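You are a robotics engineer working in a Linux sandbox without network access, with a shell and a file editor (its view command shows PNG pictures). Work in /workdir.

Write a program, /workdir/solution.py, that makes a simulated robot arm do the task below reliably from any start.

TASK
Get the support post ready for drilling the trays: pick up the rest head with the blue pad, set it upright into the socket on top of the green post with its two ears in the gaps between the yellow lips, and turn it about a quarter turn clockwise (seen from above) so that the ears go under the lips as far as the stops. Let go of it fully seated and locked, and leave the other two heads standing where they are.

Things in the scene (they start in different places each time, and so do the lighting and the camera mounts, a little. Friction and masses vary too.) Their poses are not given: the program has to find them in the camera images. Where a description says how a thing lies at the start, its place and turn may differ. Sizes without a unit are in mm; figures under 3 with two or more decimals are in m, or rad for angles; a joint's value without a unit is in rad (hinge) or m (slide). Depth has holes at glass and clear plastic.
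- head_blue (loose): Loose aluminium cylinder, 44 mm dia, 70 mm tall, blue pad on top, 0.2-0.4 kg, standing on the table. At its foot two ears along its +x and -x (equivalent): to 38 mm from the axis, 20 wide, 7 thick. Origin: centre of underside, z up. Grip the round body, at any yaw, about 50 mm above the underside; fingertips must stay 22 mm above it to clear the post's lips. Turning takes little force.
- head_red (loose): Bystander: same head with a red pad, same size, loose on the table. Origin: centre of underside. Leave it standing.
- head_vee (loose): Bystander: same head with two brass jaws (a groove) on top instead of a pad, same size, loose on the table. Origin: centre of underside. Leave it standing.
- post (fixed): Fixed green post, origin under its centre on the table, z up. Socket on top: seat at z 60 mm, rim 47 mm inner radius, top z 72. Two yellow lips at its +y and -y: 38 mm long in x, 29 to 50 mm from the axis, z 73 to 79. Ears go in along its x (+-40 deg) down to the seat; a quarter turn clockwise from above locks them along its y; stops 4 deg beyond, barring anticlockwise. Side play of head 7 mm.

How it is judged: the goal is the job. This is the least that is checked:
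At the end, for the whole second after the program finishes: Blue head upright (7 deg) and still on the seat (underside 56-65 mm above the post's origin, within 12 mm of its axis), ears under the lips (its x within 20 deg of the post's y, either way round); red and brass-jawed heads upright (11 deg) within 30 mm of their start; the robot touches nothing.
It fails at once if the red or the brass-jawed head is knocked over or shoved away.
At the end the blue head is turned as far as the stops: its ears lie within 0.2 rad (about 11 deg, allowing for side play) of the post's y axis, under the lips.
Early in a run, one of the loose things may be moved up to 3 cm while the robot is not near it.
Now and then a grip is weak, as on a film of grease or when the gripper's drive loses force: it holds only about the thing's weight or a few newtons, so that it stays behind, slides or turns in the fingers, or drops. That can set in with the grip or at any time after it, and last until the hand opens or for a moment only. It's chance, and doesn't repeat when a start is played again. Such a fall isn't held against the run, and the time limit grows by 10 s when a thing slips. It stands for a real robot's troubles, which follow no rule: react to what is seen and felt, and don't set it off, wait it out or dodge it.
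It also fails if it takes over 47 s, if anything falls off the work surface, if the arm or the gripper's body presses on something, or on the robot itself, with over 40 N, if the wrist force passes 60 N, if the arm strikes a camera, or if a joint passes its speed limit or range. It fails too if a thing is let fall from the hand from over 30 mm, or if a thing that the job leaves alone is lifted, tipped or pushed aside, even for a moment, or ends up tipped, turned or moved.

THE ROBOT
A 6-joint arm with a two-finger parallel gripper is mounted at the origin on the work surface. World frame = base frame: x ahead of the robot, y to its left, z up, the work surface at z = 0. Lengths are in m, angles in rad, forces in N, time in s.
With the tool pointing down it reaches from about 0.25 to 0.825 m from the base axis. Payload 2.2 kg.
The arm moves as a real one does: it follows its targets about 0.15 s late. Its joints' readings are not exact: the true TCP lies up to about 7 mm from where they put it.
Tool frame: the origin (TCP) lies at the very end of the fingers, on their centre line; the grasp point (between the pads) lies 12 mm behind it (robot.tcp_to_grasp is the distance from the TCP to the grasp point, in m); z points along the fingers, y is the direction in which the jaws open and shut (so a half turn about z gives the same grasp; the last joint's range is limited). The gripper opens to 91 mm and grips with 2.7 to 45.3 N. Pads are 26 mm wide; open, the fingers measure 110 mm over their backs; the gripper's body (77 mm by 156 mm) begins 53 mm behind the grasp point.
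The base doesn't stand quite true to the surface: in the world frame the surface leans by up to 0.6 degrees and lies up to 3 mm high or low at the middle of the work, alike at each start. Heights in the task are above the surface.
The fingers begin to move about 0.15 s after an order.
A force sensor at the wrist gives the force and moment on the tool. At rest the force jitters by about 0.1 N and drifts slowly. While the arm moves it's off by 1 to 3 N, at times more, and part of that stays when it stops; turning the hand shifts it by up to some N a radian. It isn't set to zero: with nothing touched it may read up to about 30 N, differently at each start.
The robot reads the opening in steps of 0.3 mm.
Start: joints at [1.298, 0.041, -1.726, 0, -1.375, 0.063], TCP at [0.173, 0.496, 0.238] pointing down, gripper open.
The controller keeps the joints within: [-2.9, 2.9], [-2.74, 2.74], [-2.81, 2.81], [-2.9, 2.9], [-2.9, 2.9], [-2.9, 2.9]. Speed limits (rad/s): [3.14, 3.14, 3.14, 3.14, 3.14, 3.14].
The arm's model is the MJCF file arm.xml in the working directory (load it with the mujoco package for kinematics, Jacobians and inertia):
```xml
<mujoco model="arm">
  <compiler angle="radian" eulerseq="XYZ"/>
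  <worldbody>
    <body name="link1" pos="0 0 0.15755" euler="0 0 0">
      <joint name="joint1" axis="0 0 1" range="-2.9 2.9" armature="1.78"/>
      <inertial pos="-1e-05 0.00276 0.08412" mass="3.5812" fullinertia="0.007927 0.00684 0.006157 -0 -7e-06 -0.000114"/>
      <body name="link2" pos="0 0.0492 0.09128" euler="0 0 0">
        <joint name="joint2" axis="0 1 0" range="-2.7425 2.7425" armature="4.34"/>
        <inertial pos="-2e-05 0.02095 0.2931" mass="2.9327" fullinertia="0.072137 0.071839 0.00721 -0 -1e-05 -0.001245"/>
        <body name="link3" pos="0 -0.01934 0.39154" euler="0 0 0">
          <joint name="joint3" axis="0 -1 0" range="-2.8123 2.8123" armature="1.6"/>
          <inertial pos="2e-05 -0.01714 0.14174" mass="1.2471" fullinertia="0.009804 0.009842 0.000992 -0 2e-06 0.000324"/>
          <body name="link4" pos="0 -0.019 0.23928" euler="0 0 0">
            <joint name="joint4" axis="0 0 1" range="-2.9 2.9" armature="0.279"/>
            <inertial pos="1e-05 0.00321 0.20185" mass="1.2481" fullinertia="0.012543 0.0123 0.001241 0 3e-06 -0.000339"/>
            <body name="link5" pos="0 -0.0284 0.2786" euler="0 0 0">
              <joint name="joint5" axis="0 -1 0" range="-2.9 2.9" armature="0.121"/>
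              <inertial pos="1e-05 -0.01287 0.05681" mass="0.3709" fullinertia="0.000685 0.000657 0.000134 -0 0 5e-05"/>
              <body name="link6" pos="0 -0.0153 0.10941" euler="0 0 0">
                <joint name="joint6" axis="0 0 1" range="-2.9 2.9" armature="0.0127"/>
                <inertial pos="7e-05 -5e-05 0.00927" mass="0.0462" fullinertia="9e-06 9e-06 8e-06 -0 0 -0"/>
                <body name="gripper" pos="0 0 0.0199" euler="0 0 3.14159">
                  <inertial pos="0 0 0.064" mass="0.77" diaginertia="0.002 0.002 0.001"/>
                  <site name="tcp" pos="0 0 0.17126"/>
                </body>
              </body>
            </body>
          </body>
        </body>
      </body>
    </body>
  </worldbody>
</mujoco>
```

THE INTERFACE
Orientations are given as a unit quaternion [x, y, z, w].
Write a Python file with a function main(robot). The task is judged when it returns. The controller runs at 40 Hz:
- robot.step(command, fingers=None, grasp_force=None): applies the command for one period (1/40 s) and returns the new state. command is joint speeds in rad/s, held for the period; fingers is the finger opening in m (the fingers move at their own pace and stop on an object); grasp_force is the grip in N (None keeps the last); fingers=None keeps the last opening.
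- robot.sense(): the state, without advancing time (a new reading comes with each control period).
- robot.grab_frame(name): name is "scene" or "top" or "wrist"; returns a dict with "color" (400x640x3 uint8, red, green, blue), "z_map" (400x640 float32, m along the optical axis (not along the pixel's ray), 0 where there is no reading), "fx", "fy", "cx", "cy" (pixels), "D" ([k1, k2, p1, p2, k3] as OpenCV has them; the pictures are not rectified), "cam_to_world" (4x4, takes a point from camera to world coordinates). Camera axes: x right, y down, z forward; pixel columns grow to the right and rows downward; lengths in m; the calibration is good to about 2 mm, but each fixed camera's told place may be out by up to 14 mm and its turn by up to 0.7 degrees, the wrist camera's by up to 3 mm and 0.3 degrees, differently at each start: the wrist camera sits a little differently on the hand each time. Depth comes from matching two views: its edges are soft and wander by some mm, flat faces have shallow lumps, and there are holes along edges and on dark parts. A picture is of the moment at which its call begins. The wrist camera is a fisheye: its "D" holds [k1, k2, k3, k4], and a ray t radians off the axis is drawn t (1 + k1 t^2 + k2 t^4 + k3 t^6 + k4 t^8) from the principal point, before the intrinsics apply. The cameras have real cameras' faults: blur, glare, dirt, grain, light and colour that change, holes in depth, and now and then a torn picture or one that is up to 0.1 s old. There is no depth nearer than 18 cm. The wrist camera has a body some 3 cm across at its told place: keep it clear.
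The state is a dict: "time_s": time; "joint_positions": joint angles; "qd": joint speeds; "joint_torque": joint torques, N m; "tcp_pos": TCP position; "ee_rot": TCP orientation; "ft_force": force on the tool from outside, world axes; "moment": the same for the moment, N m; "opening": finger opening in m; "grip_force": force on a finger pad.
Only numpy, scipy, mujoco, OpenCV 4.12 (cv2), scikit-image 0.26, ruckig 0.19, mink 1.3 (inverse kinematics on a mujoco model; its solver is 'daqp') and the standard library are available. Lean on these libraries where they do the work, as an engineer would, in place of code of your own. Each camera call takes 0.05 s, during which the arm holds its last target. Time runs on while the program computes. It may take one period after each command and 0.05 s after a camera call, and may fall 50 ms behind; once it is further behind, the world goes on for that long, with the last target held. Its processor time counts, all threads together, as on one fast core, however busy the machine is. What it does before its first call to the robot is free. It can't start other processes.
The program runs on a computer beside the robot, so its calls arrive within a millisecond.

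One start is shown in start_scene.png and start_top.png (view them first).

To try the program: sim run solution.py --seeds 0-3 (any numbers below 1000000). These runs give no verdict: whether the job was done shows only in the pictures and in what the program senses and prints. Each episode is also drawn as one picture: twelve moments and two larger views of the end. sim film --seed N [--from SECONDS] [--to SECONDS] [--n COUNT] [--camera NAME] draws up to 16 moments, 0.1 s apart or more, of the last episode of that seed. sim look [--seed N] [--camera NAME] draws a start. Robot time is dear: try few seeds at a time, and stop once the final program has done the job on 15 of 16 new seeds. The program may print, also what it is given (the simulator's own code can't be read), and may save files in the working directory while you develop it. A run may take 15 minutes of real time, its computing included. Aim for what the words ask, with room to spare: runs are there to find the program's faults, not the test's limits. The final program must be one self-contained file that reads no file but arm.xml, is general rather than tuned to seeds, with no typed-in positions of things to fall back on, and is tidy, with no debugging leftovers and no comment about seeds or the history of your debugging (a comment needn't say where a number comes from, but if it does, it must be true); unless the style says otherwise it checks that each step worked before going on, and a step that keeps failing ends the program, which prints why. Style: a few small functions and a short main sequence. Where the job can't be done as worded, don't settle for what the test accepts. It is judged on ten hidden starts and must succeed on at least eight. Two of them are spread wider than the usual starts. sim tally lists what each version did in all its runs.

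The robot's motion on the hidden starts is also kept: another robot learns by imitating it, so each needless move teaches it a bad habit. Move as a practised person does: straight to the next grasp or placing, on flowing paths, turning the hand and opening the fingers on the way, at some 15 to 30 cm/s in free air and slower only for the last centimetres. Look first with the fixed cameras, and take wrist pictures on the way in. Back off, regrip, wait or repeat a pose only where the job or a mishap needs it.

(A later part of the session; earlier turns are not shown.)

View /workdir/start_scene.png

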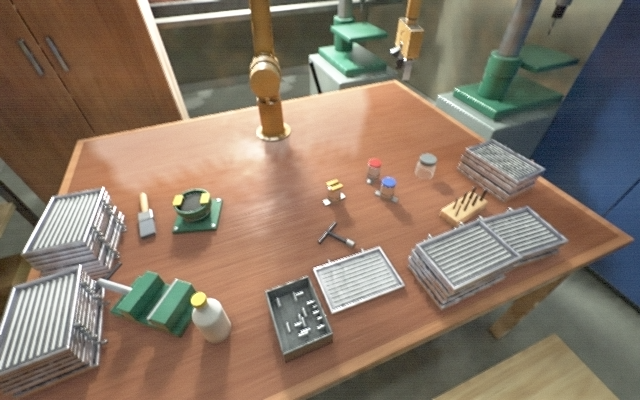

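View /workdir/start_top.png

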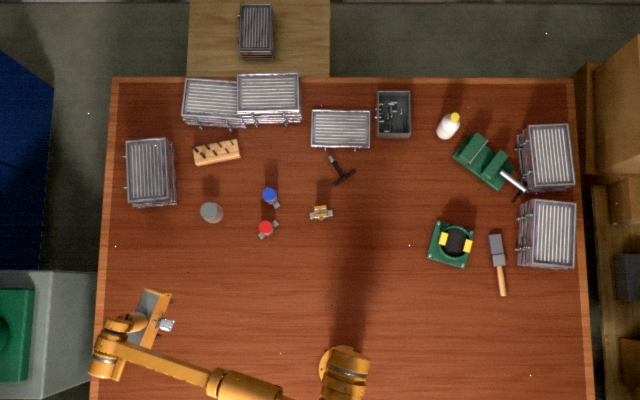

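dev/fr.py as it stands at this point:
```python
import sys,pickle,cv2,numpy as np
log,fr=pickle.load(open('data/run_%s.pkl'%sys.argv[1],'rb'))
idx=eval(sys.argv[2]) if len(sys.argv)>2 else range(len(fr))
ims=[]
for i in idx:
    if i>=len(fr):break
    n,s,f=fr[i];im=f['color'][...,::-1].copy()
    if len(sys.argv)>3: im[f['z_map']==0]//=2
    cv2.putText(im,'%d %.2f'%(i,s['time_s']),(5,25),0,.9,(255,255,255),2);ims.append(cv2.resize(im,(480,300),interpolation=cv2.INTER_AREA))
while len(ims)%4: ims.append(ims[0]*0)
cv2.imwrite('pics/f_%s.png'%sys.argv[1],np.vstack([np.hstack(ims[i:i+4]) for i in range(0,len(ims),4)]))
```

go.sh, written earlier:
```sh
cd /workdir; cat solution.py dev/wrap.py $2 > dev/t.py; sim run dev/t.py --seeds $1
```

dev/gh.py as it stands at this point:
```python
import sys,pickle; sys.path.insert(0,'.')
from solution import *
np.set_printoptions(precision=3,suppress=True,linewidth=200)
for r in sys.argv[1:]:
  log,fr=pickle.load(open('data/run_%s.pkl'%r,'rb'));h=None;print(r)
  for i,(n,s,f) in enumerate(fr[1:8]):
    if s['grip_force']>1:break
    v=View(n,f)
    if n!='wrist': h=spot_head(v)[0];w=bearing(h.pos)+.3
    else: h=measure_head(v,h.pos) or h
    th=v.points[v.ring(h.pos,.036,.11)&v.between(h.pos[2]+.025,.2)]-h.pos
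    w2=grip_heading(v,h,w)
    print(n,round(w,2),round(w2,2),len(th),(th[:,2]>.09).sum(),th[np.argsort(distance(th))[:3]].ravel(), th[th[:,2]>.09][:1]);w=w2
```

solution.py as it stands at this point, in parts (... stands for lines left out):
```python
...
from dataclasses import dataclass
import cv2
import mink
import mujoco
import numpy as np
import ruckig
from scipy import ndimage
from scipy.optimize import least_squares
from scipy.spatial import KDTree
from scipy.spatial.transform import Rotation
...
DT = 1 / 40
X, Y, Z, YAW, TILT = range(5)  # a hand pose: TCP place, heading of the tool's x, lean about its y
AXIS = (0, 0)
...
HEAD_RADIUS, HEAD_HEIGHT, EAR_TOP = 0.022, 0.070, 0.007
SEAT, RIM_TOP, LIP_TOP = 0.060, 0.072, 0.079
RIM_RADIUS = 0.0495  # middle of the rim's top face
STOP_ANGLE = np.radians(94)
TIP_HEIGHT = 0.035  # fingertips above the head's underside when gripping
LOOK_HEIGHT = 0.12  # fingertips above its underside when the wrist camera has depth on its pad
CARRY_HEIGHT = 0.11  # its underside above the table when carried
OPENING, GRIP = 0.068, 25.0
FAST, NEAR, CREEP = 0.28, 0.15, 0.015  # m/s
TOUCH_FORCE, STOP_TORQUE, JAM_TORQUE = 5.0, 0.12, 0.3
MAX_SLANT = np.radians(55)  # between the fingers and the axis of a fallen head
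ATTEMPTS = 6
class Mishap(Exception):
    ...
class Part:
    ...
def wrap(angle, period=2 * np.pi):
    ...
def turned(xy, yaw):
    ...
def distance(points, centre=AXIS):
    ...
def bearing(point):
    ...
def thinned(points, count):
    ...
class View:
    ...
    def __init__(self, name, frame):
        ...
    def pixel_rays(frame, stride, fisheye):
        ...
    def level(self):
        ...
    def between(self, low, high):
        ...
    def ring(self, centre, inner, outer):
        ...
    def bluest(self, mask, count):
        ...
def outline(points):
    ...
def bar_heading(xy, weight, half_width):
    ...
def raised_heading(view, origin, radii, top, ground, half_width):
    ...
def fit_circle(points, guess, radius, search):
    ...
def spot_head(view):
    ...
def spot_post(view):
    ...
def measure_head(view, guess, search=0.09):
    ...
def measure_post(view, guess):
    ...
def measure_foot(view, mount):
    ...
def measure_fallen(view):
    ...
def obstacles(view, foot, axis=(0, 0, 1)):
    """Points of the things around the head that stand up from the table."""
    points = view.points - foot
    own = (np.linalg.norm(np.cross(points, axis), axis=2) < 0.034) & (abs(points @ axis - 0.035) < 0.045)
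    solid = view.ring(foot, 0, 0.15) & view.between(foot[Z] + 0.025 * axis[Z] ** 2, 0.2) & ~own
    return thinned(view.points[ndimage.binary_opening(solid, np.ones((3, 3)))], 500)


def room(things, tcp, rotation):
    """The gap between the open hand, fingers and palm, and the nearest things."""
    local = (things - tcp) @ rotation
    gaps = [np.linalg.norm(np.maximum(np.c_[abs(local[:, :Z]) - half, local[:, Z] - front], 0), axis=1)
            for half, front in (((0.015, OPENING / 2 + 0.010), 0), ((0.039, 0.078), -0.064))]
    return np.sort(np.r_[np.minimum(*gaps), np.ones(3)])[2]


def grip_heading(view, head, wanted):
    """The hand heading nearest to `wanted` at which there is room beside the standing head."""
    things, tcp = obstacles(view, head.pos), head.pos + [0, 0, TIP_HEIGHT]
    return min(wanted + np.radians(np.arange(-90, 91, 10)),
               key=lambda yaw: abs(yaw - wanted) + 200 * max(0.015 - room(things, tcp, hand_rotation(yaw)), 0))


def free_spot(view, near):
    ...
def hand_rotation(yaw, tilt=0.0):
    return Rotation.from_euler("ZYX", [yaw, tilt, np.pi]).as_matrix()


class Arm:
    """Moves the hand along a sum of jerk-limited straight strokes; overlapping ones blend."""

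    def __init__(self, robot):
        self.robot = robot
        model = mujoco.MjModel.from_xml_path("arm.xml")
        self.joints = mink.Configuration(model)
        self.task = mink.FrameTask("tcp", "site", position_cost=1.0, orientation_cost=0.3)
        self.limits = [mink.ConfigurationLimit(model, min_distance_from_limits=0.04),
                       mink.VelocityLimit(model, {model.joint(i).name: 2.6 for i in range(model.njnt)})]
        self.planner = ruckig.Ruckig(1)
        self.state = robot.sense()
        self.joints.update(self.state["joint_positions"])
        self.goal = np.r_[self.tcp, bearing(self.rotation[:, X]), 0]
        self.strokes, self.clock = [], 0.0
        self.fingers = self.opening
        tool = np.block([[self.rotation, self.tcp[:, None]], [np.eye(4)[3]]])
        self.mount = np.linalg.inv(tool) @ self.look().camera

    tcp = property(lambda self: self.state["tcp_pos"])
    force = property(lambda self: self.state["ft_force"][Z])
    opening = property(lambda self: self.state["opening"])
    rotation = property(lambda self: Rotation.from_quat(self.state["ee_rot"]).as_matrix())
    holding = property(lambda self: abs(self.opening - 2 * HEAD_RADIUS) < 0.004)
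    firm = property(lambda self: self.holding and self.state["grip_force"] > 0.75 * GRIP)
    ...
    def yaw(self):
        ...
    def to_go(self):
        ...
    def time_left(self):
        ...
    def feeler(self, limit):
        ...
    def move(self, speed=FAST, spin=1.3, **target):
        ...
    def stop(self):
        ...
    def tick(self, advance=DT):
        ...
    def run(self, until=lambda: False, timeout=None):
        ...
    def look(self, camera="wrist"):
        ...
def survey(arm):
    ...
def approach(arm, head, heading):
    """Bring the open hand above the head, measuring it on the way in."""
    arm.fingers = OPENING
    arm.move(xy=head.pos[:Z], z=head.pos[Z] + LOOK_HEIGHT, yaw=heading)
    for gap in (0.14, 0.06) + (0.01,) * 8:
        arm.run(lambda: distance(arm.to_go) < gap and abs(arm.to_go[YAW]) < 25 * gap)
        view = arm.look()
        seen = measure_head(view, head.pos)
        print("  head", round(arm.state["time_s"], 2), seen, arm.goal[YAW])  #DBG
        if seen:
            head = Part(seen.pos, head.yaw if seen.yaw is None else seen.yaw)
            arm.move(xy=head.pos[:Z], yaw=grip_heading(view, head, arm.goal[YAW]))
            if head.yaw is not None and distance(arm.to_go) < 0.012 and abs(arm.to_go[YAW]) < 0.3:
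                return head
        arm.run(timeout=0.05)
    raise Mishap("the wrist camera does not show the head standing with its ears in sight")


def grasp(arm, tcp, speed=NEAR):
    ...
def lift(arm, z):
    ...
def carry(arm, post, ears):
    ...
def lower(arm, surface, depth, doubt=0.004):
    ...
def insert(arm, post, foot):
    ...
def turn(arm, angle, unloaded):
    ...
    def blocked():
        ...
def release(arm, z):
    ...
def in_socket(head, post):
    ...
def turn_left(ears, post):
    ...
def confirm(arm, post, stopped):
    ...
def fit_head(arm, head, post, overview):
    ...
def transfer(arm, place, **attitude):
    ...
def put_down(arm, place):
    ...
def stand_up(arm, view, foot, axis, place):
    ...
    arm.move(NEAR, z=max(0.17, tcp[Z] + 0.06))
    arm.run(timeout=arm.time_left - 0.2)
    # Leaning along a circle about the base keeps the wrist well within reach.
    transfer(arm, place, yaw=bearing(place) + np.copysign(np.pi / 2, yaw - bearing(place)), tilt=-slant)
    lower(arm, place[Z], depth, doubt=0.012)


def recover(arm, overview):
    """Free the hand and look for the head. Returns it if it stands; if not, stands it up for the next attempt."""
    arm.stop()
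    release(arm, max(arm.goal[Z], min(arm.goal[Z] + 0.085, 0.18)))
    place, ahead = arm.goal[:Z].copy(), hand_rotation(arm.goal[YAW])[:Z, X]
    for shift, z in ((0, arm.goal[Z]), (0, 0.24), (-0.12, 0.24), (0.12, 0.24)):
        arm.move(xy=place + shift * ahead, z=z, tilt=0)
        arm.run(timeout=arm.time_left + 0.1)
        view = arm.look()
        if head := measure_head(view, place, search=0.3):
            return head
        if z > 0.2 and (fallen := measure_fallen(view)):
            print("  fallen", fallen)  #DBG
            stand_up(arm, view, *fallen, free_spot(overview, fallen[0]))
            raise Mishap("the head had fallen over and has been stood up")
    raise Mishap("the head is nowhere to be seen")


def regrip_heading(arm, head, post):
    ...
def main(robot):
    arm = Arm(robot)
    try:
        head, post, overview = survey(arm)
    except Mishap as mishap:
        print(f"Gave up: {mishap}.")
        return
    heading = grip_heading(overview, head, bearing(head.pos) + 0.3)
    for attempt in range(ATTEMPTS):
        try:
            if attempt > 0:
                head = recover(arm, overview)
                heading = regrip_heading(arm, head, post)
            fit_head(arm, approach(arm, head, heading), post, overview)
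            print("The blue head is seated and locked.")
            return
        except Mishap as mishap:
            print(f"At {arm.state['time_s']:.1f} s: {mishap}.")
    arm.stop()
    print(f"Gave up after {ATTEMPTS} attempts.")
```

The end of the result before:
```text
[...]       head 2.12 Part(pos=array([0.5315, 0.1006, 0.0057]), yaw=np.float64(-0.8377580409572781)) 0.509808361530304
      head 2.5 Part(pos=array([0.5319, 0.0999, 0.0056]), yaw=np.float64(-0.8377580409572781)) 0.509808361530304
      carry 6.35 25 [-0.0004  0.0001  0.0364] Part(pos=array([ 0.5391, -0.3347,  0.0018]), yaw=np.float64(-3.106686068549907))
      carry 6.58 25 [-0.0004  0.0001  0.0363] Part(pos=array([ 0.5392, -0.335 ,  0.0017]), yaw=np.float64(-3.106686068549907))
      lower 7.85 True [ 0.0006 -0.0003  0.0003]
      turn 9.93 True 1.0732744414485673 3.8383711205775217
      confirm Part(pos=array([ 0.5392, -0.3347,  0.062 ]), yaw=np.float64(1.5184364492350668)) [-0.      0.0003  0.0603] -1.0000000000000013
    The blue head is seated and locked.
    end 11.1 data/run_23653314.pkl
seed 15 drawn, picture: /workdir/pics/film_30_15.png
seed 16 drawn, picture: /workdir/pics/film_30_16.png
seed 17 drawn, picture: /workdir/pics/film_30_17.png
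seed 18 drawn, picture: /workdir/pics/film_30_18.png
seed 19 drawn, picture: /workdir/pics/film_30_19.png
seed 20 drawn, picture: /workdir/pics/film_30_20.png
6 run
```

```bash
cd /workdir; python dev/gh.py 23629424 | cut -c1-120; python dev/fr.py 23629424 'range(1,9)'; python - <<'E'
import pickle,numpy as np
np.set_printoptions(precision=3,suppress=True)
for r,h in(('23630454',[.5353,.2993,.009]),('23653314',[.5316,.1242,.006]),('22720443',[.5467,.0428,.004])):
    log,fr=pickle.load(open('data/run_%s.pkl'%r,'rb'))
    print([(round(s['time_s'],2),s['tcp_pos']-h) for n,s,f in fr[2:6]])
E
```

View /workdir/pics/f_23629424.png

```text
23629424
top 0.73 0.73 185 0 [-0.054  0.043  0.043 -0.057  0.04   0.043 -0.054  0.046  0.043] []
wrist 0.73 0.73 860 0 [ 0.034 -0.017  0.04   0.024 -0.03   0.049  0.032 -0.023  0.046] []
wrist 0.73 0.73 1272 0 [ 0.019 -0.033  0.043  0.006 -0.037  0.044  0.027 -0.029  0.034] []
wrist 0.73 0.2 1382 5 [-0.032 -0.017  0.027 -0.031 -0.019  0.028 -0.058  0.039  0.068] [[-0.063  0.057  0.099]]
wrist 0.2 -0.32 1309 12 [-0.023  0.033  0.101 -0.024  0.034  0.101  0.027 -0.034  0.1  ] [[-0.025  0.046  0.096]]
wrist -0.32 -0.84 458 24 [-0.027 -0.025  0.029  0.005 -0.04   0.099 -0.004  0.043  0.093] [[-0.001  0.052  0.093]]
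wrist -0.84 -0.84 1056 7 [-0.015  0.033  0.029 -0.017  0.032  0.029 -0.036 -0.006  0.03 ] [[0.025 0.04  0.099]]
[(1.62, array([-0.149,  0.085,  0.16 ])), (1.93, array([-0.078,  0.048,  0.137])), (2.17, array([-0.029,  0.012,  0.12 ])), (2.6, array([0.003, 0.009, 0.112]))]
[(1.82, array([-0.126,  0.113,  0.155])), (2.12, array([-0.072,  0.054,  0.134])), (2.5, array([-0.011, -0.   ,  0.115])), (4.55, array([-0.003, -0.025,  0.117]))]
[(2.07, array([-0.138,  0.169,  0.157])), (2.44, array([-0.072,  0.089,  0.134])), (2.64, array([-0.036,  0.042,  0.124])), (4.37, array([ 0.025, -0.01 ,  0.037]))]
```

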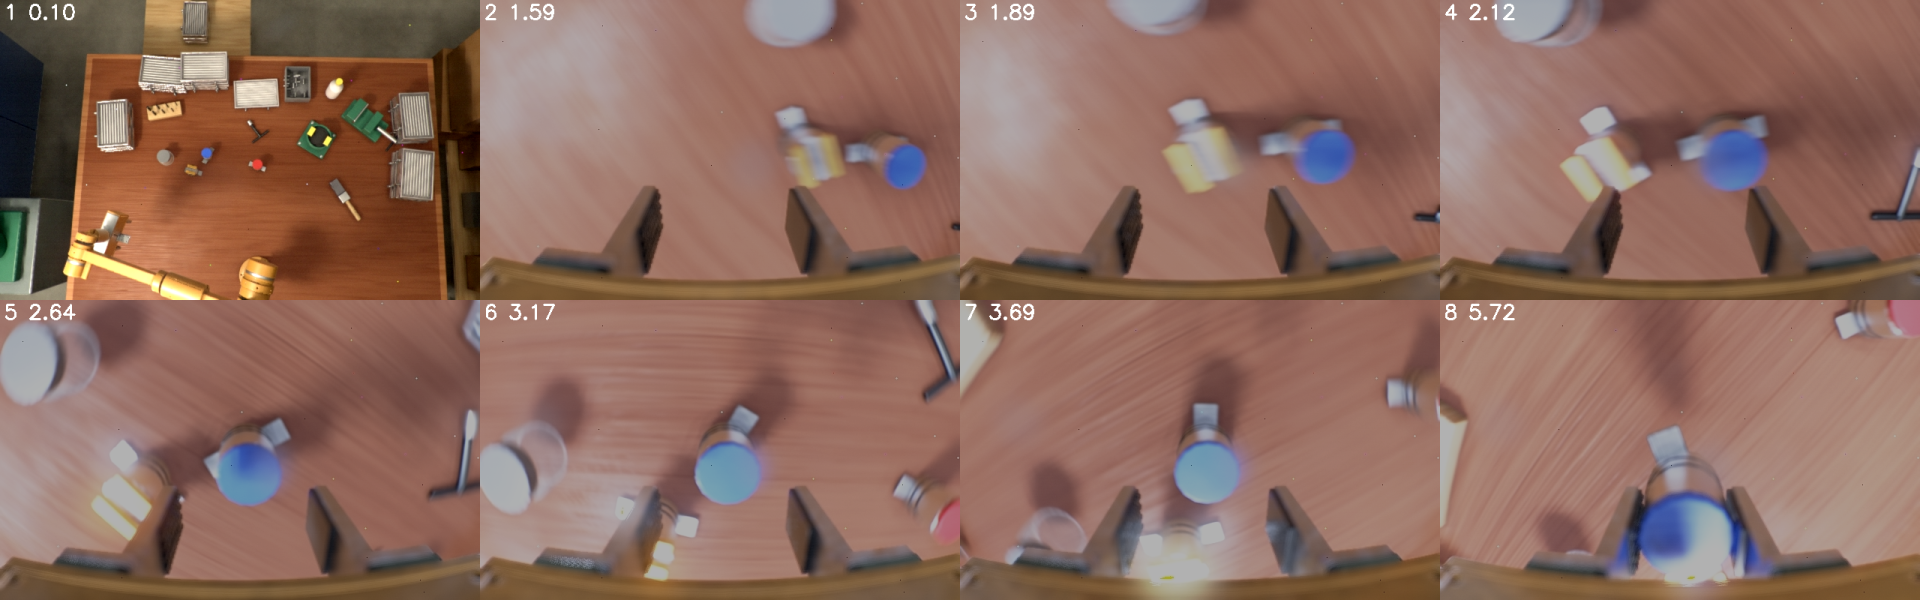

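```bash
cd /workdir; python - <<'E'
s=open('solution.py').read()
def rep(a,b):
    global s
    assert s.count(a)==1,(a,s.count(a)); s=s.replace(a,b)
rep('''    solid = view.ring(foot, 0, 0.15)''','''    # The robot's own fingers are too near for depth, but their soft edges show as high points beside holes.
    own |= ndimage.binary_dilation(np.isnan(points[..., Z]), iterations=6) & (view.points[..., Z] > 0.09)
    solid = view.ring(foot, 0, 0.15)''')
rep("def grip_heading(view, head, wanted):","def grip_heading(view, head, wanted, margin):")
rep("max(0.015 - room","max(margin - room")
rep("grip_heading(view, head, arm.goal[YAW])","grip_heading(view, head, arm.goal[YAW], margin=0.010)")
rep("bearing(head.pos) + 0.3)\n","bearing(head.pos) + 0.3, margin=0.020)\n")
rep("0.75 * GRIP","0.65 * GRIP")
open('solution.py','w').write(s)
E
sed -i "s/grip_heading(v,h,w)/grip_heading(v,h,w,.01 if n=='wrist' else .02)/" dev/gh.py
python dev/gh.py 23629424 23243061 23231101 23089000 23630454 | cut -c1-16 | paste -sd'|'
cat > dev/hit.py <<'E'
_i=insert;_n=[0]
def insert(arm,post,foot):
    _n[0]+=1
    if _n[0]==1:
        arm.move(xy=arm.goal[:2]+0.011*np.array([-np.sin(post.yaw),np.cos(post.yaw)]))
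    _i(arm,post,foot)
E
bash dev/go.sh 19 dev/hit.py | grep -v -e '^ *$' -e 'carry'
sed -i 's/^DROP=.*/DROP=(0.7,0.75)/' dev/drop.py
bash dev/go.sh 12 dev/drop.py | grep -v -e '^ *$' -e 'carry'
```

```text
23629424|top 0.73 0.73 18|wrist 0.73 0.73 |wrist 0.73 0.73 |wrist 0.73 0.73 |wrist 0.73 0.73 |wrist 0.73 0.73 |wrist 0.73 0.73 |23243061|top 0.51 0.51 0 |wrist 0.51 0.51 |wrist 0.51 0.51 |wrist 0.51 0.51 |wrist 0.51 0.51 |wrist 0.51 0.51 |wrist 0.51 0.51 |23231101|top 0.42 0.42 18|wrist 0.42 0.42 |wrist 0.42 0.42 |wrist 0.42 0.42 |23089000|top 0.53 0.53 15|wrist 0.53 0.36 |wrist 0.36 0.36 |wrist 0.36 0.36 |wrist 0.36 0.36 |23630454|top 0.82 0.82 0 |wrist 0.82 0.82 |wrist 0.82 0.82 |wrist 0.82 0.82 |wrist 0.82 0.82 
seed 19: ran (21.97 s)
  peaks (forces smoothed over 0.04 s; joint_speed as a share of its limit): {'wrist_N': 40.8, 'joint_speed': 0.41}
  printed:
      head 2.0 Part(pos=array([0.5185, 0.04  , 0.0031]), yaw=np.float64(0.06981317007977318)) 0.40778666734695435
      head 2.3 Part(pos=array([0.5188, 0.0399, 0.003 ]), yaw=np.float64(0.06981317007977318)) 0.40778666734695435
      head 2.52 Part(pos=array([0.5193, 0.0397, 0.0029]), yaw=np.float64(0.06981317007977318)) 0.40778666734695435
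      lower 6.7 True [ 0.0015 -0.0009  0.0199]
      lower 11.53 True [ 0.0007 -0.0003  0.    ]
    At 11.5 s: the head met something above the seat.
      head 13.22 Part(pos=array([ 0.2984, -0.1813, -0.0005]), yaw=np.float64(-0.5585053606381855)) -0.23799418073710238
      lower 17.45 True [ 0.0008 -0.0003  0.0015]
      turn 19.48 True 2.1018475850318996 4.851283950560199
      confirm Part(pos=array([ 0.5165, -0.2535,  0.0602]), yaw=np.float64(0.9599310885968813)) [ 0.0015 -0.001   0.0602] -1.2722218725854067e-14
    The blue head is seated and locked.
    end 20.675 data/run_23763483.pkl
seed 19 drawn, picture: /workdir/pics/film_31_19.png
1 run
seed 12: ran (29.87 s, 0.23 s of it while the program computed)
  peaks (forces smoothed over 0.04 s; joint_speed as a share of its limit): {'wrist_N': 9.64, 'joint_speed': 0.47}
  printed:
      head 2.02 Part(pos=array([0.5359, 0.1301, 0.0064]), yaw=np.float64(0.4363323129985824)) 0.5575447678565979
      head 2.33 Part(pos=array([0.5373, 0.1296, 0.0063]), yaw=np.float64(0.4537856055185257)) 0.5575447678565979
      head 2.55 Part(pos=array([0.5375, 0.1295, 0.0064]), yaw=np.float64(0.4537856055185257)) 0.5575447678565979
    DROP at 5.0236929347933215
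    At 5.6 s: the head dropped out of the hand.
      fallen (array([0.5398, 0.0027, 0.0272]), array([0.4253, 0.905 , 0.005 ], dtype=float32))
      lower 18.27 True [ 0.0006 -0.0001 -0.0042]
    At 18.3 s: the head had fallen over and has been stood up.
      head 20.82 Part(pos=array([0.3502, 0.0624, 0.0044]), yaw=np.float64(-0.15707963267948957)) 1.3765197073706827
      head 20.98 Part(pos=array([0.3502, 0.0627, 0.0045]), yaw=np.float64(-0.1396263401595464)) 1.3765197073706827
      head 21.15 Part(pos=array([0.3501, 0.0624, 0.0044]), yaw=np.float64(-0.1396263401595464)) 1.3765197073706827
      lower 25.5 True [ 0.0009 -0.0004  0.0002]
      turn 27.38 True 5.276008073902955 -0.02213577705768821
      confirm Part(pos=array([ 0.5135, -0.1189,  0.0638]), yaw=np.float64(1.1519173063162575)) [ 0.0012 -0.0014  0.0602] 3.999999999999993
    The blue head is seated and locked.
    end 28.575 data/run_23813091.pkl
seed 12 drawn, picture: /workdir/pics/film_32_12.png
1 run
```

```bash
cd /workdir; python - <<'E'
s=open('solution.py').read()
def rep(a,b):
    global s
    assert s.count(a)==1,(a,s.count(a)); s=s.replace(a,b)
rep("    release(arm, max(arm.goal[Z], min(arm.goal[Z] + 0.085, 0.18)))\n",
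"""    ground = LIP_TOP if distance(arm.goal, post.pos) < 0.08 else 0
    release(arm, max(arm.goal[Z], ground + LOOK_HEIGHT))
""")
s=s.replace("recover(arm, overview)","recover(arm, post, overview)")
open('dev/debug_solution.py','w').write(s)
s=''.join(l for l in s.splitlines(True) if '#DBG' not in l)
open('solution.py','w').write(s)
E
cat solution.py; awk 'length>120' solution.py
```

```text
"""Set the blue rest head into the post's bayonet socket and lock it with a quarter turn."""
from dataclasses import dataclass

import cv2
import mink
import mujoco
import numpy as np
import ruckig
from scipy import ndimage
from scipy.optimize import least_squares
from scipy.spatial import KDTree
from scipy.spatial.transform import Rotation

cv2.setNumThreads(1)

DT = 1 / 40
X, Y, Z, YAW, TILT = range(5)  # a hand pose: TCP place, heading of the tool's x, lean about its y
AXIS = (0, 0)

# The parts, in m; heights are above each part's origin.
HEAD_RADIUS, HEAD_HEIGHT, EAR_TOP = 0.022, 0.070, 0.007
SEAT, RIM_TOP, LIP_TOP = 0.060, 0.072, 0.079
RIM_RADIUS = 0.0495  # middle of the rim's top face
STOP_ANGLE = np.radians(94)

TIP_HEIGHT = 0.035  # fingertips above the head's underside when gripping
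LOOK_HEIGHT = 0.12  # fingertips above its underside when the wrist camera has depth on its pad
CARRY_HEIGHT = 0.11  # its underside above the table when carried
OPENING, GRIP = 0.068, 25.0
FAST, NEAR, CREEP = 0.28, 0.15, 0.015  # m/s
TOUCH_FORCE, STOP_TORQUE, JAM_TORQUE = 5.0, 0.12, 0.3
MAX_SLANT = np.radians(55)  # between the fingers and the axis of a fallen head
ATTEMPTS = 6


class Mishap(Exception):
    """A step did not work."""


@dataclass
class Part:
    """A part's origin and the heading of its x axis, if known."""
    pos: np.ndarray
    yaw: float | None = None


def wrap(angle, period=2 * np.pi):
    return (angle + period / 2) % period - period / 2


def turned(xy, yaw):
    """Points as seen from a frame with the given heading."""
    c, s = np.cos(yaw), np.sin(yaw)
    return xy @ np.array([[c, -s], [s, c]])


def distance(points, centre=AXIS):
    """Distance in plan view."""
    return np.hypot(points[..., X] - centre[X], points[..., Y] - centre[Y])


def bearing(point):
    return np.arctan2(point[Y], point[X])


def thinned(points, count):
    return points[::len(points) // count + 1]


# ---------------------------------------------------------------- seeing

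class View:
    """One picture as world points (NaN where there is no depth) with their colours."""
    rays = {}

    def __init__(self, name, frame):
        stride = 2 if name == "wrist" else 1
        if name not in self.rays:
            self.rays[name] = self.pixel_rays(frame, stride, fisheye=name == "wrist")
        self.camera = frame["cam_to_world"]
        depth = frame["z_map"][::stride, ::stride]
        depth = np.where(depth > 0, depth, cv2.medianBlur(depth, 3))  # fills pinholes
        self.points = cv2.transform(self.rays[name] * depth[..., None], self.camera[:3])
        self.points[depth == 0] = np.nan
        self.red, green, blue = cv2.split(frame["color"][::stride, ::stride].astype(np.float32))
        self.blueness = cv2.blur(blue, (5, 5)) - cv2.blur(np.maximum(self.red, green), (5, 5))
        if name != "wrist":
            self.level()

    @staticmethod
    def pixel_rays(frame, stride, fisheye):
        height, width = frame["z_map"].shape
        grid = np.dstack(np.meshgrid(np.arange(0, width, stride), np.arange(0, height, stride)))
        matrix = np.array([[frame["fx"], 0, frame["cx"]], [0, frame["fy"], frame["cy"]], [0, 0, 1]])
        undistort = cv2.fisheye.undistortPoints if fisheye else cv2.undistortPoints
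        flat = undistort(grid.reshape(-1, 1, 2).astype(np.float32), matrix, frame["D"])
        return np.dstack([flat.reshape(grid.shape), np.ones(grid.shape[:2], np.float32)])

    def level(self):
        """Make heights count from the work surface, and drop what is out of the arm's reach."""
        sample = self.points[::6, ::6].reshape(-1, 3)
        plane = np.zeros(3)
        for band in (0.04, 0.015, 0.008):
            flat = sample[abs(sample[:, Z] - sample[:, :Z] @ plane[:2] - plane[2]) < band]
            plane = np.linalg.lstsq(np.c_[flat[:, :Z], np.ones(len(flat))], flat[:, Z])[0]
        self.points[..., Z] -= self.points[..., :Z] @ plane[:2] + plane[2]
        self.points[abs(distance(self.points) - 0.54) > 0.31] = np.nan

    def between(self, low, high):
        return (self.points[..., Z] > low) & (self.points[..., Z] < high)

    def ring(self, centre, inner, outer):
        """Mask of the points within a range of distances from a vertical axis."""
        radius = distance(self.points, centre)
        return (radius >= inner) & (radius < outer)

    def bluest(self, mask, count):
        """The masked pixels of the bluest patch, and how blue they are."""
        score = np.where(mask, self.blueness, -255)
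        peak = self.points[np.unravel_index(score.argmax(), score.shape)]
        patch = mask & self.ring(peak, 0, 2 * HEAD_RADIUS)
        if patch.sum() < count:
            return patch, -255
        least = np.sort(score[patch])[-count]
        return patch & (score >= least), least


def outline(points):
    """Centre of the points' convex hull in plan view, and the radius of a disc of its area."""
    hull = cv2.moments(cv2.convexHull(np.float32(points[:, :Z] * 1000)))
    area = max(hull["m00"], 1e-6)
    return np.array([hull["m10"], hull["m01"]]) / area / 1000, np.sqrt(area / np.pi) / 1000


def bar_heading(xy, weight, half_width):
    """Heading of the bar through the origin that covers the most weight; None if that is little."""
    angles = np.radians(np.arange(0, 180, 2))
    score = weight @ (abs(xy @ np.array([-np.sin(angles), np.cos(angles)])) < half_width)
    if score.max() < 15:
        return None
    return np.angle(np.sum(np.exp(2j * angles[score > 0.9 * score.max()]))) / 2


def raised_heading(view, origin, radii, top, ground, half_width):
    """Heading of two opposite tabs at height `top` over `ground`, looked for in a ring."""
    ring = view.points[view.ring(origin, *radii)] - origin
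    weight = 1.0 * (abs(ring[:, Z] - top) < 0.003) - (abs(ring[:, Z] - ground) < 0.003)
    return bar_heading(ring[:, :Z], weight, half_width)


def fit_circle(points, guess, radius, search):
    """Centre of a circle of known radius among clutter, and the points that lie on it."""
    points = thinned(points, 250).astype(float)
    steps = np.arange(-search, search + 0.001, 0.004)
    grid = np.dstack(np.meshgrid(steps, steps)).reshape(-1, 2) + guess[:Z]
    votes = (abs(distance(points[:, None, :Z] - grid) - radius) < 0.004).sum(axis=0)
    fit = least_squares(lambda c: distance(points, c) - radius, grid[votes.argmax()], loss="cauchy", f_scale=0.003)
    return fit.x, points[abs(fit.fun) < 0.004]


def spot_head(view):
    """Rough place of the blue head in a fixed camera's view, and how blue its pad looks."""
    pad, blueness = view.bluest(view.between(0.04, 0.095), 40)
    return (Part(np.r_[view.points[pad].mean(axis=0)[:Z], 0]) if blueness > 8 else None), blueness


def spot_post(view):
    """Rough pose of the post in a fixed camera's view: a disc of its size, with two bright lips."""
    patches, _ = ndimage.label(view.between(0.045, 0.10))
    for index, box in enumerate(ndimage.find_objects(patches), 1):
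        points = view.points[box][patches[box] == index]
        if len(points) < 200:
            continue
        centre, radius = outline(points)
        if abs(radius - RIM_RADIUS - 0.003) < 0.009 and np.percentile(distance(points, centre), 98) < 1.2 * radius:
            ring = view.ring(centre, 0.030, 0.050) & view.between(0.045, 0.10)
            lips = bar_heading(view.points[ring][:, :Z] - centre, view.red[ring] - view.red[ring].mean(), 0.019)
            if lips is not None:
                return Part(np.r_[centre, 0], lips - np.pi / 2)
    return None


def measure_head(view, guess, search=0.09):
    """The blue head, if a wrist view shows it standing near `guess`."""
    pad, blueness = view.bluest(view.ring(guess, 0, search) & view.between(0.055, 0.17), 60)
    if blueness < 3:
        return None
    seed = np.median(view.points[pad], axis=0)
    patches, _ = ndimage.label(view.between(seed[Z] - 0.004, seed[Z] + 0.004))
    top = view.points[patches == np.bincount(patches[pad], minlength=2)[1:].argmax() + 1]
    if len(top) < 100:
        return None
    centre, radius = outline(top)
    if abs(radius - HEAD_RADIUS) > 0.002 or np.percentile(distance(top, centre), 99) > radius + 0.002:
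        return None
    foot = np.r_[centre, np.median(top[:, Z]) - HEAD_HEIGHT]
    return Part(foot, raised_heading(view, foot, (0.025, 0.037), EAR_TOP, 0, 0.010))


def measure_post(view, guess):
    """The post near `guess` in a wrist view: its axis from the rim, its heading from the lips."""
    near = view.points[view.ring(guess, 0, 0.09) & view.between(0.045, 0.095)]
    floors = np.arange(-0.012, 0.012, 0.001)
    faces = [(abs(near[:, Z:] - floors - height) < 0.0015).sum(axis=0) for height in (SEAT, RIM_TOP, LIP_TOP)]
    floor = floors[np.prod(faces, axis=0).argmax()]
    rim = near[abs(near[:, Z] - floor - RIM_TOP) < 0.002]
    if len(rim) < 100:
        return None
    centre, rim = fit_circle(rim, guess, RIM_RADIUS, 0.04)
    if len(np.unique(np.round(bearing((rim[:, :Z] - centre).T) / 0.25))) < 9:
        return None
    origin = np.r_[centre, np.median(rim[:, Z]) - RIM_TOP]
    lips = raised_heading(view, origin, (0.034, 0.046), LIP_TOP, SEAT, 0.019)
    return None if lips is None else Part(origin, lips - np.pi / 2)


def measure_foot(view, mount):
    """Centre of the lifted head's underside in the tool frame, from the side that faces the camera."""
    to_tool = mount @ np.linalg.inv(view.camera)
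    points = cv2.transform(view.points, to_tool[:3])
    side = points[(distance(points) < HEAD_RADIUS + 0.008) & (points[..., Z] < HEAD_HEIGHT + 0.005)]
    if len(side) < 40:
        return None
    upper = side[side[:, Z] < np.sort(side[:, Z])[5] + 0.008]
    centre, arc = fit_circle(upper, np.zeros(2), HEAD_RADIUS, 0.008)
    wall = np.sort(side[abs(distance(side, centre) - HEAD_RADIUS) < 0.001, Z])
    wall = np.split(wall, np.flatnonzero(np.diff(wall) > 0.004) + 1)[0]  # what follows a gap lies below
    if min(len(arc), len(wall)) < 20:
        return None
    # The wall's lower edge is soft in depth, so it is extrapolated from percentiles.
    low, high = np.percentile(wall, [20, 80])
    return np.r_[centre, high + (high - low) / 3 + 0.003]


def measure_fallen(view):
    """The fallen blue head in a wrist view: centre of its underside, and its axis towards the pad."""
    normals = np.cross(*(cv2.Sobel(view.points, -1, *order, ksize=5) for order in ((0, 1), (1, 0))))
    normals /= np.linalg.norm(normals, axis=2, keepdims=True) + 1e-12
    usable = view.between(0.012, 0.15) & np.isfinite(normals).all(axis=2)
    # Moved inwards by the head's radius, the points of its wall crowd together on its axis.
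    cores = view.points[usable] - HEAD_RADIUS * normals[usable]
    crowd = KDTree(cores).query_ball_point(cores, 0.004, return_length=True)
    while crowd.max(initial=0) > 40:
        nearby = np.linalg.norm(cores - cores[crowd.argmax()], axis=1) < 0.05
        line = cores[nearby & (crowd > 0.6 * crowd.max())]
        crowd[nearby] = 0
        middle = line.mean(axis=0)
        axis = np.linalg.eigh((line - middle).T @ (line - middle))[1][:, -1]
        points = view.points.reshape(-1, 3) - middle
        along = points @ axis
        wall = (abs(np.linalg.norm(np.cross(points, axis), axis=1) - HEAD_RADIUS) < 0.002) & (abs(along) < 0.06)
        wall &= points @ (view.camera[:3, 3] - middle) > 0.005 * np.linalg.norm(view.camera[:3, 3] - middle)
        if wall.sum() < 200:
            continue
        along, blueness = along[wall], view.blueness.ravel()[wall]
        ends = np.percentile(along, [1, 99])
        blue = [np.median(blueness[abs(along - end) < 0.005]) for end in ends]
        if max(blue) > max(min(blue), 0) + 5 and 0.04 < ends[1] - ends[0] < 0.08:
            pad, axis = middle + axis * ends[np.argmax(blue)], axis if blue[1] > blue[0] else -axis
            return pad - HEAD_HEIGHT * axis, axis
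    return None


def obstacles(view, foot, axis=(0, 0, 1)):
    """Points of the things around the head that stand up from the table."""
    points = view.points - foot
    own = (np.linalg.norm(np.cross(points, axis), axis=2) < 0.034) & (abs(points @ axis - 0.035) < 0.045)
    # The robot's own fingers are too near for depth, but their soft edges show as high points beside holes.
    own |= ndimage.binary_dilation(np.isnan(points[..., Z]), iterations=6) & (view.points[..., Z] > 0.09)
    solid = view.ring(foot, 0, 0.15) & view.between(foot[Z] + 0.025 * axis[Z] ** 2, 0.2) & ~own
    return thinned(view.points[ndimage.binary_opening(solid, np.ones((3, 3)))], 500)


def room(things, tcp, rotation):
    """The gap between the open hand, fingers and palm, and the nearest things."""
    local = (things - tcp) @ rotation
    gaps = [np.linalg.norm(np.maximum(np.c_[abs(local[:, :Z]) - half, local[:, Z] - front], 0), axis=1)
            for half, front in (((0.015, OPENING / 2 + 0.010), 0), ((0.039, 0.078), -0.064))]
    return np.sort(np.r_[np.minimum(*gaps), np.ones(3)])[2]


def grip_heading(view, head, wanted, margin):
    """The hand heading nearest to `wanted` at which there is room beside the standing head."""
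    things, tcp = obstacles(view, head.pos), head.pos + [0, 0, TIP_HEIGHT]
    return min(wanted + np.radians(np.arange(-90, 91, 10)),
               key=lambda yaw: abs(yaw - wanted) + 200 * max(margin - room(things, tcp, hand_rotation(yaw)), 0))


def free_spot(view, near):
    """An open place on the table within easy reach, from a fixed camera's view."""
    things = KDTree(view.points[ndimage.binary_opening(view.between(0.015, 0.2), np.ones((3, 3)))][:, :Z])
    table = thinned(view.points[view.between(-0.005, 0.005) & view.ring(AXIS, 0.34, 0.55)], 1000)
    score = np.minimum(things.query(table[:, :Z])[0], 0.18) - 0.1 * distance(table, near)
    return np.r_[table[score.argmax(), :Z], 0]


# ---------------------------------------------------------------- moving

def hand_rotation(yaw, tilt=0.0):
    return Rotation.from_euler("ZYX", [yaw, tilt, np.pi]).as_matrix()


class Arm:
    """Moves the hand along a sum of jerk-limited straight strokes; overlapping ones blend."""

    def __init__(self, robot):
        self.robot = robot
        model = mujoco.MjModel.from_xml_path("arm.xml")
        self.joints = mink.Configuration(model)
        self.task = mink.FrameTask("tcp", "site", position_cost=1.0, orientation_cost=0.3)
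        self.limits = [mink.ConfigurationLimit(model, min_distance_from_limits=0.04),
                       mink.VelocityLimit(model, {model.joint(i).name: 2.6 for i in range(model.njnt)})]
        self.planner = ruckig.Ruckig(1)
        self.state = robot.sense()
        self.joints.update(self.state["joint_positions"])
        self.goal = np.r_[self.tcp, bearing(self.rotation[:, X]), 0]
        self.strokes, self.clock = [], 0.0
        self.fingers = self.opening
        tool = np.block([[self.rotation, self.tcp[:, None]], [np.eye(4)[3]]])
        self.mount = np.linalg.inv(tool) @ self.look().camera

    tcp = property(lambda self: self.state["tcp_pos"])
    force = property(lambda self: self.state["ft_force"][Z])
    opening = property(lambda self: self.state["opening"])
    rotation = property(lambda self: Rotation.from_quat(self.state["ee_rot"]).as_matrix())
    holding = property(lambda self: abs(self.opening - 2 * HEAD_RADIUS) < 0.004)
    firm = property(lambda self: self.holding and self.state["grip_force"] > 0.65 * GRIP)

    @property
    def yaw(self):
        return self.goal[YAW] + wrap(bearing(self.rotation[:, Y]) + np.pi / 2 - self.goal[YAW])

    @property
    def to_go(self):
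        """The part of the strokes that has not been commanded yet."""
        return sum((step * (1 - profile.at_time(min(self.clock - start, profile.duration))[0][0])
                    for start, step, profile in self.strokes), np.zeros(5))

    @property
    def time_left(self):
        return max([start + profile.duration - self.clock for start, _, profile in self.strokes], default=0)

    def feeler(self, limit):
        """A test of whether the upward force on the hand has risen by `limit` since now."""
        free = self.force
        return lambda: self.force - free > limit

    def move(self, speed=FAST, spin=1.3, **target):
        """Add a stroke that takes the goal to the given `xy`, `z`, `yaw` and `tilt`."""
        goal = self.goal.copy()
        for name, value in target.items():
            goal[{"xy": slice(Z), "z": Z, "yaw": YAW, "tilt": TILT}[name]] = value
        step, self.goal = goal - self.goal, goal
        length, angle = np.linalg.norm(step[:YAW]) + 1e-6, np.linalg.norm(step[YAW:]) + 1e-6
        request, profile = ruckig.InputParameter(1), ruckig.Trajectory(1)
        request.target_position = [1]
        request.max_velocity = [min(speed / length, spin / angle, 5)]
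        request.max_acceleration = [min(0.8 / length, 5 / angle, 50)]
        request.max_jerk = [min(5 / length, 30 / angle, 1000)]
        self.planner.calculate(request, profile)
        self.strokes.append((self.clock, step, profile))

    def stop(self):
        self.goal, self.strokes = self.goal - self.to_go, []

    def tick(self, advance=DT):
        self.clock += advance
        self.strokes = [s for s in self.strokes if s[0] + s[2].duration > self.clock]
        pose = self.goal - self.to_go
        self.task.set_target(mink.SE3.from_rotation_and_translation(
            mink.SO3.from_matrix(hand_rotation(*pose[YAW:])), pose[:YAW]))
        speeds = mink.solve_ik(self.joints, [self.task], DT, "daqp", damping=1e-6, limits=self.limits)
        self.joints.integrate_inplace(speeds, DT)
        self.state = self.robot.step(speeds, fingers=self.fingers, grasp_force=GRIP)

    def run(self, until=lambda: False, timeout=None):
        """Go on until the condition holds (True) or the timeout, by default the strokes' end, comes (False)."""
        end = self.clock + (self.time_left if timeout is None else timeout)
        while not until():
            if self.clock >= end:
                return False
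            self.tick()
        return True

    def look(self, camera="wrist"):
        """Take a picture; the steps before and after it make up for the time the target is held."""
        self.tick(2 * DT)
        view = View(camera, self.robot.grab_frame(camera))
        self.clock += DT
        return view


# ---------------------------------------------------------------- the job

def survey(arm):
    """Find the head and the post with the fixed cameras; also return the view that showed the head best."""
    head, post, best = None, None, 0
    for count, camera in enumerate(("top", "scene") * 3):
        view = arm.look(camera)
        post = post or spot_post(view)
        seen, blueness = spot_head(view)
        if seen and blueness > best:
            head, best, overview = seen, blueness, view
        if head and post and (best > 30 or count > 0):
            return head, post, overview
    raise Mishap(f"the fixed cameras do not show the {'post' if head else 'blue head'}")


def approach(arm, head, heading):
    """Bring the open hand above the head, measuring it on the way in."""
    arm.fingers = OPENING
    arm.move(xy=head.pos[:Z], z=head.pos[Z] + LOOK_HEIGHT, yaw=heading)
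    for gap in (0.14, 0.06) + (0.01,) * 8:
        arm.run(lambda: distance(arm.to_go) < gap and abs(arm.to_go[YAW]) < 25 * gap)
        view = arm.look()
        seen = measure_head(view, head.pos)
        if seen:
            head = Part(seen.pos, head.yaw if seen.yaw is None else seen.yaw)
            arm.move(xy=head.pos[:Z], yaw=grip_heading(view, head, arm.goal[YAW], margin=0.010))
            if head.yaw is not None and distance(arm.to_go) < 0.012 and abs(arm.to_go[YAW]) < 0.3:
                return head
        arm.run(timeout=0.05)
    raise Mishap("the wrist camera does not show the head standing with its ears in sight")


def grasp(arm, tcp, speed=NEAR):
    """Move in around the head and close the fingers."""
    arm.move(speed, xy=tcp[:Z], z=tcp[Z])
    if arm.run(arm.feeler(2 * TOUCH_FORCE), arm.time_left - 0.1):
        raise Mishap("the fingers met something on the way in")
    arm.fingers = 0.0
    if not arm.run(lambda: arm.firm, timeout=1.0):
        raise Mishap("the fingers got no firm hold of the head")


def lift(arm, z):
    """Start raising the head, and return when it may also move sideways."""
    arm.move(z=z)
    if arm.run(lambda: not arm.firm, arm.time_left - 0.3):
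        raise Mishap("the grip gave way while lifting")


def carry(arm, post, ears):
    """Bring the head above the socket, ears over the gaps, measuring post and head on the way.

    Updates `post`, and returns the place of the head's underside in the tool frame.
    """
    foot, measured = np.array([0, 0, TIP_HEIGHT]), False
    roomy = bearing(post.pos) + 0.9  # headings near this leave the last joint room for the turn
    yaw = roomy + wrap(post.yaw - ears - roomy, np.pi)
    arm.move(xy=post.pos[:Z], yaw=yaw)
    for _ in range(20):
        if arm.run(lambda: not arm.holding, timeout=0.15):
            raise Mishap("the head dropped out of the hand")
        view = arm.look()
        if (held := measure_foot(view, arm.mount)) is not None:
            foot = held
        if seen := measure_post(view, post.pos):
            post.pos, post.yaw, measured = seen.pos, seen.yaw, True
        elif not measured and distance(arm.to_go) < 0.002:  # hidden by the head: bring it under the camera
            post.pos[:Z] -= 0.02 * arm.rotation[:Z, X]
        yaw += wrap(post.yaw - ears - yaw, np.pi)
        arm.move(xy=post.pos[:Z] - (hand_rotation(yaw) @ foot)[:Z], yaw=yaw,
                 z=max(arm.goal[Z], CARRY_HEIGHT - 0.005 + foot[Z]))
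        if measured and distance(arm.to_go) < 0.012 and abs(arm.to_go[YAW]) < 0.25:
            return foot
    raise Mishap("the wrist camera does not show the post")


def lower(arm, surface, depth, doubt=0.004):
    """Lower the head, its underside `depth` below the fingertips, until it stands.

    Returns how far above the expected `surface` that is. The slow stroke goes on to where the
    head must be standing, even if a weak grip lets no force through.
    """
    touching = arm.feeler(TOUCH_FORCE)
    arm.move(0.08, z=min(surface + depth + doubt, arm.goal[Z]))
    arm.run(lambda: touching() or not arm.holding, arm.time_left - 0.15)
    arm.move(CREEP, z=surface + min(depth, TIP_HEIGHT) - doubt)
    arm.run(lambda: touching() or not arm.holding, arm.time_left + 0.15)
    arm.stop()
    if not arm.holding:
        raise Mishap("the head dropped out of the hand")
    arm.move(z=arm.tcp[Z] + 0.001)
    return arm.tcp[Z] - depth - surface


def insert(arm, post, foot):
    """Set the head on the seat."""
    arm.run(lambda: distance(arm.to_go) < 0.004)
    if lower(arm, post.pos[Z] + SEAT, foot[Z]) > 0.008:
        raise Mishap("the head met something above the seat")


def turn(arm, angle, unloaded):
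    """Turn clockwise until the stops, expected after `angle`, are felt; return whether they were.

    The hand yields vertically so that the head just rests on the seat, which is when the
    wrist reads the upward force `unloaded`.
    """
    end, trace = arm.goal[YAW] - angle, []

    def blocked():
        arm.goal[Z] += np.clip(0.0004 * (arm.force - unloaded), -0.0005, 0.004) * DT
        # The moment's zero shifts as the hand turns, so only a rise within a small angle counts.
        yaw, moment = arm.yaw, arm.state["moment"][Z]
        trace.append((yaw, moment))
        rise = moment - min(m for y, m in trace if y - yaw < 0.12)
        return rise > (STOP_TORQUE if yaw - end < 0.3 else JAM_TORQUE)

    arm.move(yaw=min(end + 0.2, arm.goal[YAW]))
    felt = arm.run(blocked, arm.time_left - 0.25)
    if not felt:
        arm.move(spin=0.35, yaw=end - 0.3)
        felt = arm.run(blocked)
    arm.stop()
    arm.move(yaw=arm.yaw)
    return felt and arm.yaw - end < 0.25


def release(arm, z):
    """Open the fingers and rise to height `z`."""
    arm.fingers = OPENING
    arm.run(lambda: arm.opening > 2 * HEAD_RADIUS + 0.004, timeout=1.0)
    arm.move(NEAR, z=z)
    arm.run()


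def in_socket(head, post):
    return distance(head.pos, post.pos) < 0.012 and abs(head.pos[Z] - post.pos[Z] - SEAT) < 0.005


def turn_left(ears, post):
    """The clockwise turn that takes ears at this heading to the stops."""
    return wrap(ears - post.yaw + STOP_ANGLE - 1.2, np.pi) + 1.2


def confirm(arm, post, stopped):
    """Check from above that the head stands on the seat, and that its ears were seen or felt at the stops."""
    for _ in range(4):
        if head := measure_head(arm.look(), post.pos):
            break
    if head and not in_socket(head, post):
        raise Mishap("the head is not on the seat")
    if head and head.yaw is not None:
        if turn_left(head.yaw, post) > (0.22 if stopped else 0.12):
            raise Mishap("the ears are short of the stops")
    elif not stopped:
        raise Mishap("the ears were neither felt nor seen at the stops")


def fit_head(arm, head, post, overview):
    """From above the head to letting go of it, locked."""
    grasp(arm, head.pos + [0, 0, TIP_HEIGHT])
    ears, unloaded = head.yaw - arm.yaw, arm.force
    if not in_socket(head, post):
        try:
            lift(arm, max(CARRY_HEIGHT, head.pos[Z] + 0.03) + TIP_HEIGHT)
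            insert(arm, post, carry(arm, post, ears))
        except Mishap:
            arm.stop()
            if arm.holding:
                put_down(arm, head.pos if distance(arm.goal, head.pos) < 0.001 else free_spot(overview, arm.tcp))
            raise
    stopped = turn(arm, turn_left(arm.goal[YAW] + ears, post), unloaded)
    release(arm, post.pos[Z] + SEAT + LOOK_HEIGHT)
    confirm(arm, post, stopped)


# ---------------------------------------------------------------- after a mishap

def transfer(arm, place, **attitude):
    """Take the held head over everything to above `place`."""
    arm.move(z=max(arm.goal[Z], 0.17))
    arm.run(timeout=arm.time_left - 0.2)
    arm.move(0.2, spin=0.9, xy=place[:Z], **attitude)
    if arm.run(lambda: not arm.holding):
        raise Mishap("the head dropped out of the hand")


def put_down(arm, place):
    """Stand the head, held from above, at `place`."""
    if distance(arm.goal, place) > 0.002:
        transfer(arm, place)
    foot = measure_foot(arm.look(), arm.mount)
    lower(arm, place[Z], HEAD_HEIGHT if foot is None else foot[Z], doubt=0.01)


def stand_up(arm, view, foot, axis, place):
    """Grip the fallen head at a slant, swing it upright and stand it at `place`."""
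    yaw = bearing(foot) + wrap(bearing(axis) - bearing(foot), np.pi)
    lean = np.arctan2(axis[:Z] @ [np.cos(yaw), np.sin(yaw)], axis[Z])
    slant = np.clip(lean, -MAX_SLANT, MAX_SLANT)
    rotation = hand_rotation(yaw, lean - slant)
    tcp = foot + 0.04 * axis + (arm.robot.tcp_to_grasp - 0.003) * rotation[:, Z]
    if abs(lean) > 2.0 or room(obstacles(view, foot, axis), tcp, rotation) < 0.001:
        raise Mishap("there is no room for the hand at the fallen head")
    before = tcp - 0.09 * rotation[:, Z]
    arm.move(xy=before[:Z], yaw=yaw, tilt=lean - slant)
    arm.run(timeout=arm.time_left - 0.6)
    arm.move(z=before[Z])
    arm.run(timeout=arm.time_left - 0.15)
    grasp(arm, tcp, speed=0.08)
    depth = (tcp - foot) @ axis
    arm.move(NEAR, z=max(0.17, tcp[Z] + 0.06))
    arm.run(timeout=arm.time_left - 0.2)
    # Leaning along a circle about the base keeps the wrist well within reach.
    transfer(arm, place, yaw=bearing(place) + np.copysign(np.pi / 2, yaw - bearing(place)), tilt=-slant)
    lower(arm, place[Z], depth, doubt=0.012)


def recover(arm, post, overview):
    """Free the hand and look for the head. Returns it if it stands; if not, stands it up for the next attempt."""
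    arm.stop()
    ground = LIP_TOP if distance(arm.goal, post.pos) < 0.08 else 0
    release(arm, max(arm.goal[Z], ground + LOOK_HEIGHT))
    place, ahead = arm.goal[:Z].copy(), hand_rotation(arm.goal[YAW])[:Z, X]
    for shift, z in ((0, arm.goal[Z]), (0, 0.24), (-0.12, 0.24), (0.12, 0.24)):
        arm.move(xy=place + shift * ahead, z=z, tilt=0)
        arm.run(timeout=arm.time_left + 0.1)
        view = arm.look()
        if head := measure_head(view, place, search=0.3):
            return head
        if z > 0.2 and (fallen := measure_fallen(view)):
            stand_up(arm, view, *fallen, free_spot(overview, fallen[0]))
            raise Mishap("the head had fallen over and has been stood up")
    raise Mishap("the head is nowhere to be seen")


def regrip_heading(arm, head, post):
    """A heading near the hand's present one that leaves the last joint room for what remains."""
    if not in_socket(head, post):
        return bearing(head.pos) + np.clip(arm.goal[YAW] - bearing(head.pos), -1.2, 1.2)
    if head.yaw is None:  # the ears are hidden under the lips
        head.yaw = post.yaw - STOP_ANGLE + 0.3
    return max(arm.goal[YAW], bearing(post.pos) + turn_left(head.yaw, post) - 2.3)


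def main(robot):
    arm = Arm(robot)
    try:
        head, post, overview = survey(arm)
    except Mishap as mishap:
        print(f"Gave up: {mishap}.")
        return
    heading = grip_heading(overview, head, bearing(head.pos) + 0.3, margin=0.020)
    for attempt in range(ATTEMPTS):
        try:
            if attempt > 0:
                head = recover(arm, post, overview)
                heading = regrip_heading(arm, head, post)
            fit_head(arm, approach(arm, head, heading), post, overview)
            print("The blue head is seated and locked.")
            return
        except Mishap as mishap:
            print(f"At {arm.state['time_s']:.1f} s: {mishap}.")
    arm.stop()
    print(f"Gave up after {ATTEMPTS} attempts.")
```

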